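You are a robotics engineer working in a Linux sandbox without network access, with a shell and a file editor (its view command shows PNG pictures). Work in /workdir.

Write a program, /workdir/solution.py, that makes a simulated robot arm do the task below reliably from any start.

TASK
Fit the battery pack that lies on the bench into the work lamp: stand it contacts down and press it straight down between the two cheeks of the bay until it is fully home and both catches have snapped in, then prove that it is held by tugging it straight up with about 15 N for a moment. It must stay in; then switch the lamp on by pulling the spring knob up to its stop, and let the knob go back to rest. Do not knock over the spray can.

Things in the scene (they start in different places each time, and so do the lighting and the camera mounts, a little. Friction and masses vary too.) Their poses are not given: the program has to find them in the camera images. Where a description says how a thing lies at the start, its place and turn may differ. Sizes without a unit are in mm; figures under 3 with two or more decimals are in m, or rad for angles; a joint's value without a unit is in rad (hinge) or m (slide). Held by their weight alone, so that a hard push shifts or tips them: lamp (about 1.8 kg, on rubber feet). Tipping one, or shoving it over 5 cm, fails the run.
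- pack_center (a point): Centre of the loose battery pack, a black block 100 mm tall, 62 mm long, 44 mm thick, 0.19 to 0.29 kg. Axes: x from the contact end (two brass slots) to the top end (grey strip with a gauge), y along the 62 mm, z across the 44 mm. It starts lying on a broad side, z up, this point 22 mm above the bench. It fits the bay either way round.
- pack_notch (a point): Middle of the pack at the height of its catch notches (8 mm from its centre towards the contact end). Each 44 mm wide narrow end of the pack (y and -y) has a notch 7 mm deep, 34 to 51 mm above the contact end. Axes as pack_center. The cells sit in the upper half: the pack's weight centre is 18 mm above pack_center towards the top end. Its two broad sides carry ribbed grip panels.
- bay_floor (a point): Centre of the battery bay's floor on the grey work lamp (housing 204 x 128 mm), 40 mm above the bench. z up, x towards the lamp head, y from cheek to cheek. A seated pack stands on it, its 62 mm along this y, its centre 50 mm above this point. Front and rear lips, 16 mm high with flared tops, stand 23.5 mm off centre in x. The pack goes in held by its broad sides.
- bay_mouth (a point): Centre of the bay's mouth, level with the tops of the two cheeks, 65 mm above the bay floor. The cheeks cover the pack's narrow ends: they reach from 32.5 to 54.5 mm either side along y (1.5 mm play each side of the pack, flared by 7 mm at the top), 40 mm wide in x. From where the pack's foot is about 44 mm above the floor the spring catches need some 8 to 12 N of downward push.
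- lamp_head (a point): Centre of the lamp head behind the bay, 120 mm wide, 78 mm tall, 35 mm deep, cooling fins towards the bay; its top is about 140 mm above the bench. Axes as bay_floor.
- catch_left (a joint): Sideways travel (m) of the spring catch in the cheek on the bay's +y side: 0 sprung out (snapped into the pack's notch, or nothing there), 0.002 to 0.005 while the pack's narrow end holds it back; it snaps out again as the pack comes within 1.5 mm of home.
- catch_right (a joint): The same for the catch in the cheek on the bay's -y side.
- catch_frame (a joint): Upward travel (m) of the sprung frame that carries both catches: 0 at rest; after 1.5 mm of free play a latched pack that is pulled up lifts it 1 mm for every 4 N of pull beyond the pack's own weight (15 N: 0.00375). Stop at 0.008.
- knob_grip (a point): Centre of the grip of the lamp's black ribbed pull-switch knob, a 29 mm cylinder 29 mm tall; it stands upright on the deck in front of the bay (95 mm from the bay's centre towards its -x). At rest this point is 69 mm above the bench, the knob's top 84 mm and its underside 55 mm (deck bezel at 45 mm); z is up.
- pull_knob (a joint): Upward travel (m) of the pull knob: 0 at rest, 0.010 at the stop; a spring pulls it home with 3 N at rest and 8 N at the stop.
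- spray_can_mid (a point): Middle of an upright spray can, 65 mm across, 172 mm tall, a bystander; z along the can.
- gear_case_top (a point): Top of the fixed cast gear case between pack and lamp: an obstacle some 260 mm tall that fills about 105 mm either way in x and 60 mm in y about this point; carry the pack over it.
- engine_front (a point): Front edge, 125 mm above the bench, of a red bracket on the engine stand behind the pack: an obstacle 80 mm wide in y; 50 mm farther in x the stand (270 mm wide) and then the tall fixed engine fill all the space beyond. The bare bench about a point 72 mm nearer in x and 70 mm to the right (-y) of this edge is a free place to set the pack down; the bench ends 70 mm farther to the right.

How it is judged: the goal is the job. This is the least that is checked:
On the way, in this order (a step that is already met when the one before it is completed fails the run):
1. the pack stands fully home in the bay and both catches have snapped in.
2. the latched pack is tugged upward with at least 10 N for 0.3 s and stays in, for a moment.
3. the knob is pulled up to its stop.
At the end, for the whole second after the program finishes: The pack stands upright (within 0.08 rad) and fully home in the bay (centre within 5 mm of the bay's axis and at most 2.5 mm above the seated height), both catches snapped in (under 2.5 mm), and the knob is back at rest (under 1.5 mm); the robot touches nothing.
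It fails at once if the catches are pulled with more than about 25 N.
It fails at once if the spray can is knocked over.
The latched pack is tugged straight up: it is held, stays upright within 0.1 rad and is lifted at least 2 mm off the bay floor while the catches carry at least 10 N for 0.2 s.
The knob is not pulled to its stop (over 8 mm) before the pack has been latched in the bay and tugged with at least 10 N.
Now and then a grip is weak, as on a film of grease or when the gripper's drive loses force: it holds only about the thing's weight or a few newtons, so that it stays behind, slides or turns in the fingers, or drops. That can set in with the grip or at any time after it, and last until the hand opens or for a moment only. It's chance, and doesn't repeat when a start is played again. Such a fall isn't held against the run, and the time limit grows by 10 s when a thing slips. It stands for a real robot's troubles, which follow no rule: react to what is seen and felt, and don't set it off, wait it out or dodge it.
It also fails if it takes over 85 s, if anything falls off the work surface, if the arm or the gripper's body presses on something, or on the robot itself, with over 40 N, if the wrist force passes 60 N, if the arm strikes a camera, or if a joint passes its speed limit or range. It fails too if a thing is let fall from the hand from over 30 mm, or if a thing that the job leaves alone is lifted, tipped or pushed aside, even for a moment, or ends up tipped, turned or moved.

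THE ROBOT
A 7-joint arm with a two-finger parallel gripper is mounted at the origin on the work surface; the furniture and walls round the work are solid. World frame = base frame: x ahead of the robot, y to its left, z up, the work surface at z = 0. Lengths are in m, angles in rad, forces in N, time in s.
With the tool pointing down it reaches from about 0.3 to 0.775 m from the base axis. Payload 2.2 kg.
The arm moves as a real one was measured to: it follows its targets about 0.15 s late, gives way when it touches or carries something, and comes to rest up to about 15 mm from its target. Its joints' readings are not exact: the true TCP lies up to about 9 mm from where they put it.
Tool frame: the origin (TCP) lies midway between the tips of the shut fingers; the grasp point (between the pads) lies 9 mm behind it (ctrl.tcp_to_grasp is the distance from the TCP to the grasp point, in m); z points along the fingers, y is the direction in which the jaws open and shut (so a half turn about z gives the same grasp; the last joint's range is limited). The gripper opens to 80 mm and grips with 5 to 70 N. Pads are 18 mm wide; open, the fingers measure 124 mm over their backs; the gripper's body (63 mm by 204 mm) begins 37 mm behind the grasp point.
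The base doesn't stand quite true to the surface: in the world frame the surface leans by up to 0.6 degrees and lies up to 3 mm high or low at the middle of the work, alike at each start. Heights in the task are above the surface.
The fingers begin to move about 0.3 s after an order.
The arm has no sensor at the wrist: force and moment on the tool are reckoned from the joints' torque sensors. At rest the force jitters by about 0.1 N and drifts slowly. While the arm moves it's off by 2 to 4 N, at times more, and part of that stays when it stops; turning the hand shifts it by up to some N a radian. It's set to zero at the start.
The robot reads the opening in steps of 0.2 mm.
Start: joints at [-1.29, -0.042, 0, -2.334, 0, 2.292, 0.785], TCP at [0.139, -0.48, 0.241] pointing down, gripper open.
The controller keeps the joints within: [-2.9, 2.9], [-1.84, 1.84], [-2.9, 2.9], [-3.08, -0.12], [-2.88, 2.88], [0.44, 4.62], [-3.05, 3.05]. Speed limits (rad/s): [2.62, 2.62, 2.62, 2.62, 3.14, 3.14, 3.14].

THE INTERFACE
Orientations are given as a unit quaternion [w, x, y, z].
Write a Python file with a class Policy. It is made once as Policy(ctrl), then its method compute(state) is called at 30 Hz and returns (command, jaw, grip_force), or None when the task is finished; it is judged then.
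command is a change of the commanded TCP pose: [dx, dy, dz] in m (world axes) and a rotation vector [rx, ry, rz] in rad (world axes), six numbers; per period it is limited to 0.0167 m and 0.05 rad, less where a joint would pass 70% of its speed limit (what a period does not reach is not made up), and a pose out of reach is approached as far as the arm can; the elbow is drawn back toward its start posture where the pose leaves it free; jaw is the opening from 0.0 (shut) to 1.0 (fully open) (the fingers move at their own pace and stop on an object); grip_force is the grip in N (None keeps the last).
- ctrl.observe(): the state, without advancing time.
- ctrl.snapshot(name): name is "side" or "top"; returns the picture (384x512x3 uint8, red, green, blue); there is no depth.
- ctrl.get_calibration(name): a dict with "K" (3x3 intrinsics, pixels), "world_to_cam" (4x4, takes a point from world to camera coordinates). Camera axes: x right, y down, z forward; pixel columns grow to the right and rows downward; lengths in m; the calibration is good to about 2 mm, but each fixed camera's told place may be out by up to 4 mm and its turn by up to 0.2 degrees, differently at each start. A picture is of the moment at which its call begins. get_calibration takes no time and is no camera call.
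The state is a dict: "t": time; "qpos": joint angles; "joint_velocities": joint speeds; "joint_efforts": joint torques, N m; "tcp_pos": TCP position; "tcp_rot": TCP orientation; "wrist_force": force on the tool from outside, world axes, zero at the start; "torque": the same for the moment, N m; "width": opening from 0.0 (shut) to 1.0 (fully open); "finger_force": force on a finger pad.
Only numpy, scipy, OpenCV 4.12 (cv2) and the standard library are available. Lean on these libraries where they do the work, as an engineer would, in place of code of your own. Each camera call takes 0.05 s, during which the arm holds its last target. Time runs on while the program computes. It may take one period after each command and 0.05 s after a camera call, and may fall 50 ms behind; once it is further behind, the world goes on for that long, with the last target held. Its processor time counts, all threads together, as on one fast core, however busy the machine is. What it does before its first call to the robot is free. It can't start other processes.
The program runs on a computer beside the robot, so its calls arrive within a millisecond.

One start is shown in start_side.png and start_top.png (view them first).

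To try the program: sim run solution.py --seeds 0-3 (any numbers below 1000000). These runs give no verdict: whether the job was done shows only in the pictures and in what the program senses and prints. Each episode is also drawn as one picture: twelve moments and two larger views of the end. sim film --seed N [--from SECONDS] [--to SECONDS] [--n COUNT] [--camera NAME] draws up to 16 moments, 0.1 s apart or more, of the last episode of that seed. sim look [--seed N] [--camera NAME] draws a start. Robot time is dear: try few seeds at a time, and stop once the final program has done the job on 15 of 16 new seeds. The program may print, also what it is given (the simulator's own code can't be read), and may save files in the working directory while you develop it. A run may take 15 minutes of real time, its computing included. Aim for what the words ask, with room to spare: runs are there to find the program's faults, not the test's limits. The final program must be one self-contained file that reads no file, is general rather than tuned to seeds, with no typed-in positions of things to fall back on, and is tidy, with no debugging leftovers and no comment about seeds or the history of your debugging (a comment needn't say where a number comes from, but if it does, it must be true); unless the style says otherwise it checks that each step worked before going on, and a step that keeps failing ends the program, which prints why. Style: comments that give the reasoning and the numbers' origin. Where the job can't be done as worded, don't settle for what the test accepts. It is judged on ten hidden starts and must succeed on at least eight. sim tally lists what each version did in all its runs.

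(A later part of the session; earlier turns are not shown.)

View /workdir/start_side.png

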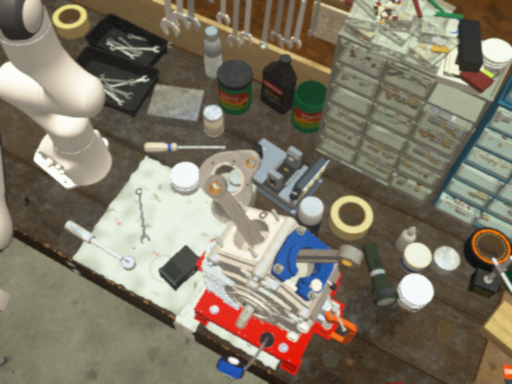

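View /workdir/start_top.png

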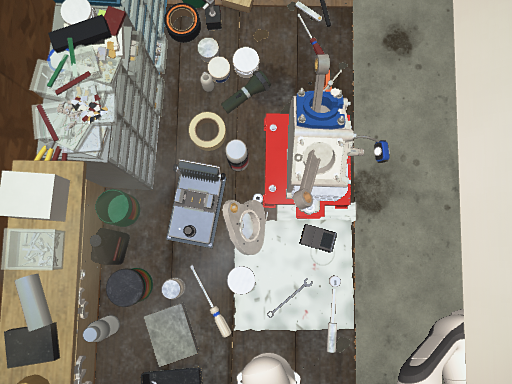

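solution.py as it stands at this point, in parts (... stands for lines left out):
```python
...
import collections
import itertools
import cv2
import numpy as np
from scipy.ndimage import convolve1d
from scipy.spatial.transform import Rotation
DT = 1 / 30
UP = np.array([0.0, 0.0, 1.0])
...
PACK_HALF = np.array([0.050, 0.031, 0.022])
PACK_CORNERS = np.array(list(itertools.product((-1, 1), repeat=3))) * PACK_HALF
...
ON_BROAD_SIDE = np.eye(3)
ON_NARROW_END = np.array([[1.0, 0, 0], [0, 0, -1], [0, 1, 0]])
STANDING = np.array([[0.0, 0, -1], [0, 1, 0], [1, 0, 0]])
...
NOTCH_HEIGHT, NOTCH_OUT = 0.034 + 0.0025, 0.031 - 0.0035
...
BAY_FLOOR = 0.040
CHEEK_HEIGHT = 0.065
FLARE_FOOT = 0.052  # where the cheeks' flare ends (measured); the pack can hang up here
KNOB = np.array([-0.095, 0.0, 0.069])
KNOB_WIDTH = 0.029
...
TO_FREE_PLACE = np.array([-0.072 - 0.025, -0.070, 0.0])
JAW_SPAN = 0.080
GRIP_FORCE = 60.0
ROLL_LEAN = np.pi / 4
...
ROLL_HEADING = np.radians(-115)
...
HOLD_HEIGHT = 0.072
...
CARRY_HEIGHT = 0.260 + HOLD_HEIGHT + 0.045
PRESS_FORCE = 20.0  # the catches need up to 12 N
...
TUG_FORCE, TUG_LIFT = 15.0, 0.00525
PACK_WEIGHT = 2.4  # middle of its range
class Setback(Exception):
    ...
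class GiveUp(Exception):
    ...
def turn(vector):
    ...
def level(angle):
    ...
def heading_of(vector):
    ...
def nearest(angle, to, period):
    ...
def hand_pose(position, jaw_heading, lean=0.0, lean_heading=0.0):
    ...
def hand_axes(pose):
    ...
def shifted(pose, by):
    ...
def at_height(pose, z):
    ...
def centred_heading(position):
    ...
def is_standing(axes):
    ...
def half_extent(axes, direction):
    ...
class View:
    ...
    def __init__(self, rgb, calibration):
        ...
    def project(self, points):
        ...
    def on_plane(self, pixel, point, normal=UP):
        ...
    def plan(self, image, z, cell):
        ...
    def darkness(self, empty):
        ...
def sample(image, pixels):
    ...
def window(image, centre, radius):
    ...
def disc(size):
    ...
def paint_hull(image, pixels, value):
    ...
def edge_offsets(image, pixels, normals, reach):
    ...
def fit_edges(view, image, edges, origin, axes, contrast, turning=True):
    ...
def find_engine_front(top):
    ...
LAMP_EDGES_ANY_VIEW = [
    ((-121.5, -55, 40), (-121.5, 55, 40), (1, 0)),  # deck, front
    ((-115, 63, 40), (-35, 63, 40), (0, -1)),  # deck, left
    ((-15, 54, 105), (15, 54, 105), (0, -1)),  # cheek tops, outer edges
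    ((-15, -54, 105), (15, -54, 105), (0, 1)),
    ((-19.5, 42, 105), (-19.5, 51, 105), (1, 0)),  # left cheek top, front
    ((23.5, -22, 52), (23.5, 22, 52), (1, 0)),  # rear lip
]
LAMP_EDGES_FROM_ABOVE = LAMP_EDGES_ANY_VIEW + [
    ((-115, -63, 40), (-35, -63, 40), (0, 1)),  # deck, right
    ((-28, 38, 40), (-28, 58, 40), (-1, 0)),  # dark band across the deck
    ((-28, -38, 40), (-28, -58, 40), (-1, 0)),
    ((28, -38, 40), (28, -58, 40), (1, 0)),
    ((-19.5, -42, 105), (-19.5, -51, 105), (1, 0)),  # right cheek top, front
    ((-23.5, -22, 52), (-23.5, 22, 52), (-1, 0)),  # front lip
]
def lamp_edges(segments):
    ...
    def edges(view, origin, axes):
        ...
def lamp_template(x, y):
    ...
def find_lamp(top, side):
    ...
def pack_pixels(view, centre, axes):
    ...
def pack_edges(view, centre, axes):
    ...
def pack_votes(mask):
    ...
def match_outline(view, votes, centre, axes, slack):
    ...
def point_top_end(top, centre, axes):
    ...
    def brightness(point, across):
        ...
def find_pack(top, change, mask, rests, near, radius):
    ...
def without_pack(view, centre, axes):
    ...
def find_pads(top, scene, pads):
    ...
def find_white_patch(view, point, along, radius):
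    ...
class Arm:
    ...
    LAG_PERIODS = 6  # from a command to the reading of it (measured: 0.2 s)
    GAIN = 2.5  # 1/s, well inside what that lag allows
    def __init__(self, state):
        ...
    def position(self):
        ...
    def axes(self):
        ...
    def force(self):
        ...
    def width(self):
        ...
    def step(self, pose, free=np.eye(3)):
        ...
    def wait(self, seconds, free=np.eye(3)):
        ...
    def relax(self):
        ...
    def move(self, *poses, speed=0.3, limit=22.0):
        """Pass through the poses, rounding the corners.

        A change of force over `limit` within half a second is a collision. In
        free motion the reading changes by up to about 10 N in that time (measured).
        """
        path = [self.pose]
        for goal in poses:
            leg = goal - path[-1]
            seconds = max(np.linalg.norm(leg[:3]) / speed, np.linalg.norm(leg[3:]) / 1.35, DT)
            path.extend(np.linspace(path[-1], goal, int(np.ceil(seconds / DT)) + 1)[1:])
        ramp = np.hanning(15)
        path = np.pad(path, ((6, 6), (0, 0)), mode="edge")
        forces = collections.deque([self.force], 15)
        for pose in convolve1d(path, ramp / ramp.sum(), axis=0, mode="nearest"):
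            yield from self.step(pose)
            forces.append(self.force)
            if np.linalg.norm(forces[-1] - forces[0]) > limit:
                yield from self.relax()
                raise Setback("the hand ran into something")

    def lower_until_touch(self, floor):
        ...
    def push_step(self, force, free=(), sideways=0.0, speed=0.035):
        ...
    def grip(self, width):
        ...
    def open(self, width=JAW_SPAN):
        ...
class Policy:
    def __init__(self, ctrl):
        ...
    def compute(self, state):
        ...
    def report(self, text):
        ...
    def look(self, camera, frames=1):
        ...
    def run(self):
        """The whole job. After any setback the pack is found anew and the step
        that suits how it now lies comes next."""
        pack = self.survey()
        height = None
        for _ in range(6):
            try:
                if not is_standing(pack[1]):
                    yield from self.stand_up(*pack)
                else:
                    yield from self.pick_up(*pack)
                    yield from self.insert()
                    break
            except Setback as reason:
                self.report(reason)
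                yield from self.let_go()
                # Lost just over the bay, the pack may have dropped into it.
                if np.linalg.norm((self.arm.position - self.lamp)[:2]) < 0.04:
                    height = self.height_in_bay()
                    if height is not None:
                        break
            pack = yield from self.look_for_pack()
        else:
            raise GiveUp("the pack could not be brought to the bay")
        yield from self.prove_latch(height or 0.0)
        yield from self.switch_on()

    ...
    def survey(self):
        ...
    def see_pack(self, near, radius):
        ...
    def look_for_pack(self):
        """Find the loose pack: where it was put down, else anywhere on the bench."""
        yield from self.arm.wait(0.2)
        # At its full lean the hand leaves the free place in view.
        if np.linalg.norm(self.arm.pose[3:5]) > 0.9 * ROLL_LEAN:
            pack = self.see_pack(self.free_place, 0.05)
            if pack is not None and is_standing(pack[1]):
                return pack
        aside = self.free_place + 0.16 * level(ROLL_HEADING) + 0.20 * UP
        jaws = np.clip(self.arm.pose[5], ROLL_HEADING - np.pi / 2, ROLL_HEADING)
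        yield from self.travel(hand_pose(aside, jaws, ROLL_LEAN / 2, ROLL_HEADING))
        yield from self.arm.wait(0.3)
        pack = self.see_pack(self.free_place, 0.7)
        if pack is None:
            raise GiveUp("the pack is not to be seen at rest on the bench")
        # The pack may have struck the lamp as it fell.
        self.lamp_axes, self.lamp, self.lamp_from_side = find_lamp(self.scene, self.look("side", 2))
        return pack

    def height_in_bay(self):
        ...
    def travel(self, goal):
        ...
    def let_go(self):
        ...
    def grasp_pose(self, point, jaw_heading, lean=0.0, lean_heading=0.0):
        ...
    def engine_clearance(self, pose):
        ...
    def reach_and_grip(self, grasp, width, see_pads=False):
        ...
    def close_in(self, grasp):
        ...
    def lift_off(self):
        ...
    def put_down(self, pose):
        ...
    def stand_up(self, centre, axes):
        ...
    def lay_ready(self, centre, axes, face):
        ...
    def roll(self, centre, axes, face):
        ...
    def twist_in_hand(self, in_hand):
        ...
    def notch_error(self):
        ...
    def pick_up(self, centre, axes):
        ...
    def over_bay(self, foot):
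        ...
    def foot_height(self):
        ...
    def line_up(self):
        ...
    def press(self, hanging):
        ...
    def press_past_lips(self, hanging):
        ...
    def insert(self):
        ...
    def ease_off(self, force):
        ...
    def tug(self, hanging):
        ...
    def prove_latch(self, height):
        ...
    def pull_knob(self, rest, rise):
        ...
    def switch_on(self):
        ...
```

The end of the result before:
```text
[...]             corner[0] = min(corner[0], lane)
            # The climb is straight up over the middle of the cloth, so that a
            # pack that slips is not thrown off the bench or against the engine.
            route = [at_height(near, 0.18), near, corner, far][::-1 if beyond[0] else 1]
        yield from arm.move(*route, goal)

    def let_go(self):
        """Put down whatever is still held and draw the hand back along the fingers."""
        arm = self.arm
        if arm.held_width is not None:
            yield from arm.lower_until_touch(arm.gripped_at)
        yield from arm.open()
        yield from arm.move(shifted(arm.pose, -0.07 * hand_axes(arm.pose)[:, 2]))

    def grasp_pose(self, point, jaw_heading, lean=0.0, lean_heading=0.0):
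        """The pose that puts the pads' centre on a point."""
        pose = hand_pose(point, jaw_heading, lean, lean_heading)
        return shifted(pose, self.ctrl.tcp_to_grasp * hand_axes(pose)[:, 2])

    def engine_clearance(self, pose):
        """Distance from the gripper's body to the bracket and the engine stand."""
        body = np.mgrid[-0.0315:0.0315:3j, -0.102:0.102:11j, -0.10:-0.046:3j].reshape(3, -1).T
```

```bash
cd /workdir; sed -n 758,850p solution.py; cat fault_tail.py; echo ------; cat fault2.py; echo -----; cat audit.py; cat dbg_tail.py
```

View /workdir/start_top.png

```text
    def engine_clearance(self, pose):
        """Distance from the gripper's body to the bracket and the engine stand."""
        body = np.mgrid[-0.0315:0.0315:3j, -0.102:0.102:11j, -0.10:-0.046:3j].reshape(3, -1).T
        points = pose[:3] + body @ hand_axes(pose).T - self.engine
        # The stand's right side is 125 mm from the bracket's middle (measured).
        boxes = [([0.0, -0.045, -1], [1, 0.045, 0.125]), ([0.050, -0.125, -1], [1, 0.145, 1])]
        return min(np.maximum(low - points, points - high).max(axis=1).min() for low, high in boxes)

    def reach_and_grip(self, grasp, width, see_pads=False):
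        """Come to a grasp, given as the top camera sees it, along the fingers."""
        arm, back = self.arm, -0.07 * hand_axes(grasp)[:, 2]
        yield from self.travel(shifted(grasp, back - self.hand_error))
        yield from arm.wait(0.4)
        if see_pads:
            # What shows of a pad is its upper edge, 9 mm off the finger's middle
            # and about 8 mm thick (measured).
            upper = arm.axes[:, 0] * np.sign(arm.axes[2, 0])
            pads = (arm.position - self.ctrl.tcp_to_grasp * arm.axes[:, 2] + 0.009 * upper
                    + np.outer([1, -1], (arm.width / 2 + 0.004) * arm.axes[:, 1]))
            error = find_pads(self.look("top"), self.scene, pads)
            if error is None:
                self.report("finger pads not seen; feeling the way instead")
            else:
                self.hand_error = error
        yield from self.close_in(shifted(grasp, -self.hand_error))
        yield from arm.grip(width)

    def close_in(self, grasp):
        """The last, slow stretch to a grasp; returns the force reading there."""
        arm = self.arm
        try:
            yield from arm.move(grasp, speed=0.06, limit=10)
        except Setback:
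            # A touch within the joint readings' own error still leaves a good grasp.
            if np.linalg.norm(arm.position - grasp[:3]) > 0.009:
                raise
        return (yield from arm.wait(0.3))[2]

    def lift_off(self):
        """Lift the pack just clear, where a weak grip can still be renewed harmlessly."""
        arm = self.arm
        # On turning upwards the arm strays some 8 mm outwards (measured), to the engine.
        yield from arm.move(shifted(arm.pose, [-0.005, 0, 0.022]), speed=0.12)
        if arm.state["finger_force"] < 0.75 * GRIP_FORCE:
            raise Setback("the grip has gone weak")

    def put_down(self, pose):
        """Set the held pack down near a pose at which it should touch the bench."""
        arm = self.arm
        # 16 mm either way cover the errors of the joint readings and of the grasp.
        yield from arm.move(shifted(pose, 0.016 * UP), speed=0.1, limit=14)
        yield from arm.wait(0.1)
        yield from arm.lower_until_touch(pose[2] - 0.016)
        yield from arm.open()
        yield from self.let_go()

    # Standing the pack up.

    def stand_up(self, centre, axes):
        """Take the pack one step nearer to standing on its contacts."""
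        if axes[2, 0] < -0.5:  # on its head: roll it onto the broad side away from the hand
            face = nearest(heading_of(axes[:, 2]), ROLL_HEADING, np.pi)
        else:
            face = nearest(heading_of(axes[:, 0]), ROLL_HEADING, 2 * np.pi)
        # The hand has room to lean only near the free place, and outwards.
        near = np.linalg.norm((centre - self.free_place)[:2]) < 0.12
        if near and abs(face - ROLL_HEADING) < np.radians(50):
            yield from self.roll(centre, axes, face)
        else:
            yield from self.lay_ready(centre, axes, face)

    def lay_ready(self, centre, axes, face):
        """Move the pack to the free place, with `face` turned to where the hand can lean."""
        arm, swing = self.arm, ROLL_HEADING - face
        # Of the two equal grasps, the one that keeps the last joint mid-range.
        middle = (centred_heading(centre) + centred_heading(self.free_place) - swing) / 2
        jaws = nearest(face + np.pi / 2, middle, np.pi)
        # Pads just below the upper face, and near the weight centre.
        point = centre + (half_extent(axes, UP) - 0.016) * UP + 0.012 * axes[:, 0] * [1, 1, 0]
        grasp = self.grasp_pose(point, jaws)
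        if self.engine_clearance(grasp) < 0.003:
            raise GiveUp("the pack lies too near the engine to be gripped")
        yield from self.reach_and_grip(grasp, 2 * half_extent(axes, level(jaws)))
        goal = hand_pose(self.free_place + arm.position[2] * UP, jaws + swing)
        yield from self.lift_off()
        if centre[1] < self.engine[1]:  # out from under the bracket, then up above it
            drawn = hand_pose(goal[:3] + 0.03 * UP, jaws)
            yield from arm.move(drawn, shifted(drawn, 0.05 * UP), speed=0.2)
        yield from self.travel(shifted(goal, 0.08 * UP))
        yield from self.put_down(goal)

    def roll(self, centre, axes, face):
        """Roll the pack a quarter turn, so that the face with this heading ends up on top."""
_Q=Policy
class Policy(_Q):
    # development only: imitates slips so that the recovery paths get exercised
    t0=None
    def fault(s,st,r):
        a=s.arm;kind=FAULTS.get(getattr(s,'id',''));cmd,jaw,f=r;p=a.position;w=a.held_width or 0
        first=abs(w-.062)<.002;second=abs(w-.044)<.002
        if s.t0 is None:
            go={'midturn':first and p[2]>.1 and a.pose[5]>-2.0,'lift':first and p[2]>.06,'soft':first,'softturn':first and p[2]>.1,
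                'climb':second and p[2]>.22,'top':second and p[1]>-.07,'gear':second and p[1]>.1,'descent':second and p[1]>.15 and p[2]<.3,'hover':second and p[1]>.15 and p[2]<.2}.get(kind)
            if go: s.t0=st['t'];s.on=True;print('  FAULT',kind,round(st['t'],1))
        if s.t0 is not None and s.on:
            if kind.startswith('soft'):
                s.on=first;return cmd,(.0615/.08 if kind=='soft' and first else jaw),5
            s.on=st['t']-s.t0<.5;return cmd,(w+.008)/.08 if w else jaw,f
        return r
_R=Policy
class Policy(_R):
    pin=True
    def fault(s,st,r):
        w=s.arm.held_width or 0
        if s.id=='400_505':
            if s.pin and abs(w-.062)<.002 and .045<s.arm.position[2]<.112 and s.arm.pose[5]<-3.3: s.was=True;return r[0],.06178/.08,5
            if getattr(s,'was',0) and not w: s.pin=False
            return r
        return super().fault(st,r)
------
_Q=Policy
F2={'430_472':(45,(.007,0.002)),'412_520':(28,(0,.007)),'400_505':('pinch',(-.006,-.003)),'387_542':(45,(-.003,.013))}
class Policy(_Q):
    first=True;aim=True;tk=None;pin=True
    def reach_and_grip(s,g,w,see_pads=False):
        lean=F2[s.id][0]
        if s.first and lean!='pinch':
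            pt=g[:3]-.0088*hand_axes(g)[:,2];g=s.grasp_pose(pt+.004*UP*(lean>50),g[5],np.radians(lean),g[5]+np.pi/2)
        s.first=False
        yield from super().reach_and_grip(g,w,see_pads)
    def notch_error(s):
        e=super().notch_error()
        if s.aim and s.arm.position[1]>.1: s.aim=False;e=e-s.lamp_axes@np.r_[F2[s.id][1],0]
        return e
    def fault(s,st,r):
        cmd,jaw,f=r;w=s.arm.held_width or 0
        if F2[s.id][0]=='pinch' and s.pin and abs(w-.062)<.002 and s.arm.position[2]>.06:
            s.was=True;return cmd,.06185/.08,5
        if getattr(s,'was',0) and not w: s.pin=False
        if abs(w-.029)<.001 and s.id in('412_520',):
            if s.tk is None: s.tk=st['t']
            if .5<st['t']-s.tk<(4 if s.id=='430_472' else 1.1): return cmd,.030/.08,5
        return r
-----
import sys,os;from lib import *;from solution import *
np.set_printoptions(precision=1,suppress=True,linewidth=220)
def can(top):
    m,P=top.plan(top.grey,.172,.002);k=np.zeros((45,45),np.float32);cv2.circle(k,(22,22),21,-.6,-1);cv2.circle(k,(22,22),13,1,-1);cv2.circle(k,(22,22),15,0,2)
    r=cv2.filter2D(m,-1,k);r[(P[...,0]<.55)|(P[...,0]>.72)|(P[...,1]<.06)|(P[...,1]>.2)]=-1e9;return P[np.unravel_index(r.argmax(),r.shape)]
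def gap(top,A,L):
    c=(can(top)-L)@A;return c[:2]*1e3,round((np.hypot(max(abs(c[0])-.102,0),max(abs(c[1])-.0315,0))-.0325)*1e3)
if len(sys.argv)<2:
  for s in starts():
    top,side=[View(s[n][0],s[n+'_cal']) for n in ('top','side')];A,L,_=find_lamp(top,side);print(*gap(top,A,L),end=' | ')
  print()
O=[]
for f in sorted(glob.glob('d/run_*'),key=os.path.getmtime)[-8:]:
    log,pics,notes=pickle.load(open(f,'rb'));V=lambda o:View(o['rgb'],o['cal'])
    t0,s0,t1,s1=V(pics[0]),V(pics[1]),V(pics[-2]),V(pics[-1]);A,L,LS=find_lamp(t0,s0)
    P=Policy.__new__(Policy);P.lamp_axes,P.lamp_from_side=A,LS;P.look=lambda *a,**k:s1
    l,_,q=fit_edges(s1,s1.grey,lamp_edges(LAMP_EDGES_ANY_VIEW),LS,A,10,turning=False);h=P.height_in_bay()
    F=np.array([x['wrist_force'] for x in log]);t=np.array([x['t'] for x in log]);p=np.array([x['tcp_pos'] for x in log]);d=np.linalg.norm(F[4:]-F[:-4],axis=1)
    held=np.array([x['held'] or 0 for x in log])[4:];inbay=(p[4:,1]>.15)&(p[4:,2]<.175)&(held>0)
    sp=[(round(t[i+4],1),round(d[i])) for i in range(len(d)) if d[i]>5.5 and not inbay[i] and d[i]==d[max(0,i-10):i+10].max()]
    Q=np.array([x['qpos'] for x in log]);lo=np.array([-2.9,-1.84,-2.9,-3.08,-2.88,.44,-3.05]);hi=np.array([2.9,1.84,2.9,-.12,2.88,4.62,3.05])
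    print(f[6:13],'can',*gap(t0,A,L),'canmoved',np.linalg.norm(can(t0)-can(t1)).round(3)*1e3,'lamp',((l-LS)@A*1e3)[:2],'h',h and round(h*1e3,1),'qmargin %.2f'%min((Q-lo).min(),(hi-Q).min()),'spikes',[(float(a),b) for a,b in sp])
    O.append(np.hstack([np.clip(t1.rgb[100:360,140:370],0,255),np.clip(3*abs(t1.rgb-t0.rgb)[100:360,140:370],0,255)]).astype(np.uint8))
save('/tmp/a.png',tile(O,4))

import pickle as _pk, time as _tm, os as _os
_P=Policy
class Policy(_P):
    def __init__(s,c):
        s.log=[];s.pics=[];s.notes=[];super().__init__(c)
    def look(s,cam,frames=1):
        import sys
        v=super().look(cam,frames);s.pics.append(dict(cam=cam,rgb=v.rgb.round().astype(np.uint8),cal=s.ctrl.get_calibration(cam),st=s.arm.state,tag=sys._getframe(1).f_code.co_name));return v
    def survey(s):
        p=super().survey();s.id='%d_%d'%(p[0][0]*1e3,s.lamp[0]*1e3)
        print('id',s.id,'pack',(p[0]*1e3).round(),round(np.degrees(heading_of(p[1][:,0]))),'lamp',(s.lamp*1e3).round(1),round(np.degrees(heading_of(s.lamp_axes[:,0]))));return p
    def twist_in_hand(s,h):
        r=super().twist_in_hand(h);s.notes.append(('in_hand',h,s.hand_error));print('  twist',round(np.degrees(r)),'hand_error',(s.hand_error*1e3).round(1));return r
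    def notch_error(s):
        r=super().notch_error();print('  %.1f notch'%s.arm.state['t'],None if r is None else (r*1e3).round(1),'hold %.1f'%(s.hold_height*1e3));return r
    def height_in_bay(s):
        r=super().height_in_bay();print('  height in bay',r and round(r*1e3,1));return r
    def see_pack(s,*a):
        r=super().see_pack(*a);print('  %.1f see'%s.arm.state['t'],r and ((r[0]*1e3).round(1),r[1].round(2).tolist()));return r
    def press(s,h):
        b=s.bay.copy();yield from super().press(h);print('  %.1f pressed foot %.1f'%(s.arm.state['t'],s.foot_height()*1e3),'vs aim',((s.arm.position-b)@s.lamp_axes*1e3).round(1)[:2])
    def compute(s,st):
        r=super().compute(st)
        if r is not None: r=s.fault(st,r)
        s.log.append(dict(st,ref=s.arm.pose[:3],refR=hand_axes(s.arm.pose),held=s.arm.held_width))
        if r is None or st['t']>84 and len(s.log)%30==0:
            if r is None: s.look('top');s.look('side')
            _pk.dump((s.log,s.pics,s.notes),open('d/run_%s.pkl'%getattr(s,'id','x'),'wb'))
        return r
    def fault(s,st,r): return r
_lt=Arm.lower_until_touch
def _l(s,f):
    yield from _lt(s,f);print('  touch at %.1f'%((s.position[2]-f-.016)*1e3))
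Arm.lower_until_touch=_l
```

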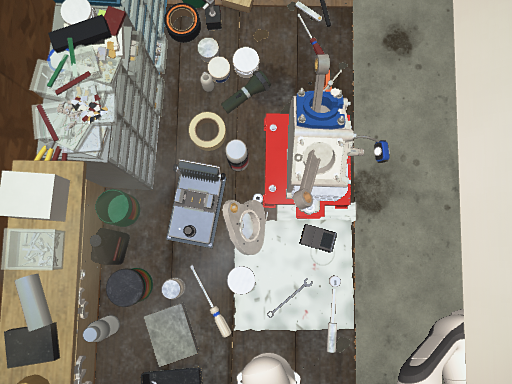

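```bash
cd /workdir; cp solution.py sol_prev.py; cat > e9.py <<'EOF'
exec(open('ed.py').read())
rep('''        # The pack may have struck the lamp as it fell.
''','''        # Only the cloth and the bench in front of the lamp are clear for the hand.
        # Further left is a wall shelf, further back the gear case and the spray can.
        x, y, _ = pack[0] - self.lamp
        if pack[0][1] > self.engine[1] + 0.13 and (x > -0.12 or y > 0.05):
            raise GiveUp("the pack has fallen where the hand cannot safely reach it")
        # The pack may have struck the lamp as it fell.
''')
rep('''        for _ in range(6):
            try:
                if not is_standing''','''        for _ in range(9):  # two passes if all goes well; more would not fit the time allowed
            try:
                if not is_standing''')
rep("changes by up to about 10 N in that time","changes by up to about 7 N in that time")
rep("  # two passes if all goes well; more would not fit the time allowed","  # two passes do it if all goes well")
open('solution.py','w').write(s)
EOF
python3 e9.py; diff sol_prev.py solution.py; python3 -m pyflakes solution.py 2>&1 | head; awk 'length>110{print FILENAME": "FNR": "length}' solution.py; grep -n -i -E "seed|debug|todo|open\(['\"]" solution.py
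python3 - <<'EOF'
import re,ast,collections
s=open('/workdir/solution.py').read();t=ast.parse(s)
names=[n.name for n in ast.walk(t) if isinstance(n,(ast.FunctionDef,ast.ClassDef))]+[x.id for n in t.body if isinstance(n,ast.Assign) for tt in n.targets for x in ast.walk(tt) if isinstance(x,ast.Name)]
print([n for n in names if len(re.findall(r'\b'+n+r'\b',s))<2])
EOF
sim tally | tail -30
```

```text
543c543
<         free motion the reading changes by up to about 10 N in that time (measured).
---
>         free motion the reading changes by up to about 7 N in that time (measured).
638c638
<         for _ in range(6):
---
>         for _ in range(9):  # two passes do it if all goes well
698a699,703
>         # Only the cloth and the bench in front of the lamp are clear for the hand.
>         # Further left is a wall shelf, further back the gear case and the spray can.
>         x, y, _ = pack[0] - self.lamp
>         if pack[0][1] > self.engine[1] + 0.13 and (x > -0.12 or y > 0.05):
>             raise GiveUp("the pack has fallen where the hand cannot safely reach it")
['Policy', 'compute']
version 1, probe.py: 2 runs, on seeds 0-1; peak wrist force 0 N, highest fall 0 mm, largest shift of a thing to be left alone 0 mm
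version 2, probe.py: 18 runs, on seeds 2-19; peak wrist force 0 N, highest fall 0 mm, largest shift of a thing to be left alone 0 mm
version 3, ex.py: 1 runs, on seeds 0; peak wrist force 24 N, highest fall 0 mm, largest shift of a thing to be left alone 0 mm
version 4, dbg.py: 3 runs, on seeds 0-2; peak wrist force 20 N, highest fall 0 mm, largest shift of a thing to be left alone 0 mm
version 5, dbg.py: 4 runs, on seeds 1,3-5; peak wrist force 23 N, highest fall 0 mm, largest shift of a thing to be left alone 0 mm
version 6, flt.py: 4 runs, on seeds 0-3; peak wrist force 21 N, highest fall 174 mm, largest shift of a thing to be left alone 0 mm
version 7, flt.py: 4 runs, on seeds 0-2,5; peak wrist force 23 N, highest fall 0 mm, largest shift of a thing to be left alone 0 mm
version 8, flt.py: 4 runs, on seeds 0-2,5; peak wrist force 36 N, highest fall 17 mm, largest shift of a thing to be left alone 0 mm
version 9, dbg.py: 8 runs, on seeds 100-107; peak wrist force 21 N, highest fall 1 mm, largest shift of a thing to be left alone 0 mm
version 10, flt.py: 4 runs, on seeds 0-3; peak wrist force 44 N, highest fall 786 mm, largest shift of a thing to be left alone 0 mm
The program as it stands hasn't run.
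```

```bash
cd /workdir; sim run solution.py --seeds 200-207 2>&1 | tee final_a.txt
```

```text
seed 200: ran (45.63 s, 0.28 s of it while the program computed)
  peaks (forces smoothed over 0.04 s; joint_speed as a share of its limit): {'wrist_N': 20.13, 'joint_speed': 0.71}
  printed:
     32.9 s  tug: 18.0 N, lift 4.9 mm
     41.6 s  knob: 11.4 N, lift 10.8 mm
     44.3 s  done
seed 201: ran (64.11 s, 0.42 s of it while the program computed)
  peaks (forces smoothed over 0.04 s; joint_speed as a share of its limit): {'wrist_N': 20.15, 'joint_speed': 0.71}
  printed:
      5.7 s  the grip has gone weak
     15.7 s  the fingers lost their hold
     51.2 s  tug: 16.8 N, lift 5.3 mm
     60.1 s  knob: 10.3 N, lift 10.5 mm
     62.8 s  done
seed 202: ran (46.02 s, 0.2 s of it while the program computed)
  peaks (forces smoothed over 0.04 s; joint_speed as a share of its limit): {'wrist_N': 19.11, 'joint_speed': 0.71}
  printed:
     32.9 s  tug: 16.5 N, lift 5.3 mm
     41.9 s  knob: 8.5 N, lift 11.8 mm
     44.7 s  done
seed 203: ran (45.82 s, 0.13 s of it while the program computed)
  peaks (forces smoothed over 0.04 s; joint_speed as a share of its limit): {'wrist_N': 18.75, 'joint_speed': 0.71}
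  printed:
     32.9 s  tug: 15.6 N, lift 5.3 mm
     41.8 s  knob: 10.2 N, lift 10.7 mm
     44.5 s  done
seed 204: ran (1.53 s, 0.08 s of it while the program computed)
  peaks (forces smoothed over 0.04 s; joint_speed as a share of its limit): {'wrist_N': 0.05, 'joint_speed': 0.0}
  printed:
    Stopped at 0.0 s: the pack lies too near the engine to be gripped.
seed 205: ran (46.3 s, 0.08 s of it while the program computed)
  peaks (forces smoothed over 0.04 s; joint_speed as a share of its limit): {'wrist_N': 19.59, 'joint_speed': 0.71}
  printed:
     33.2 s  tug: 17.4 N, lift 5.3 mm
     42.3 s  knob: 9.8 N, lift 10.7 mm
     45.0 s  done
seed 206: ran (45.46 s, 0.14 s of it while the program computed)
  peaks (forces smoothed over 0.04 s; joint_speed as a share of its limit): {'wrist_N': 19.62, 'joint_speed': 0.71}
  printed:
     32.7 s  tug: 16.0 N, lift 5.3 mm
     41.5 s  knob: 11.4 N, lift 10.7 mm
     44.2 s  done
seed 207: ran (46.33 s, 0.17 s of it while the program computed)
  peaks (forces smoothed over 0.04 s; joint_speed as a share of its limit): {'wrist_N': 19.94, 'joint_speed': 0.71}
  printed:
     33.5 s  tug: 16.5 N, lift 5.2 mm
     42.3 s  knob: 10.0 N, lift 10.6 mm
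     45.0 s  done
seed 200 drawn, picture: /workdir/pics/film_60_200.png
seed 201 drawn, picture: /workdir/pics/film_60_201.png
seed 202 drawn, picture: /workdir/pics/film_60_202.png
seed 203 drawn, picture: /workdir/pics/film_60_203.png
seed 205 drawn, picture: /workdir/pics/film_60_205.png
seed 206 drawn, picture: /workdir/pics/film_60_206.png
seed 207 drawn, picture: /workdir/pics/film_60_207.png
8 run
```

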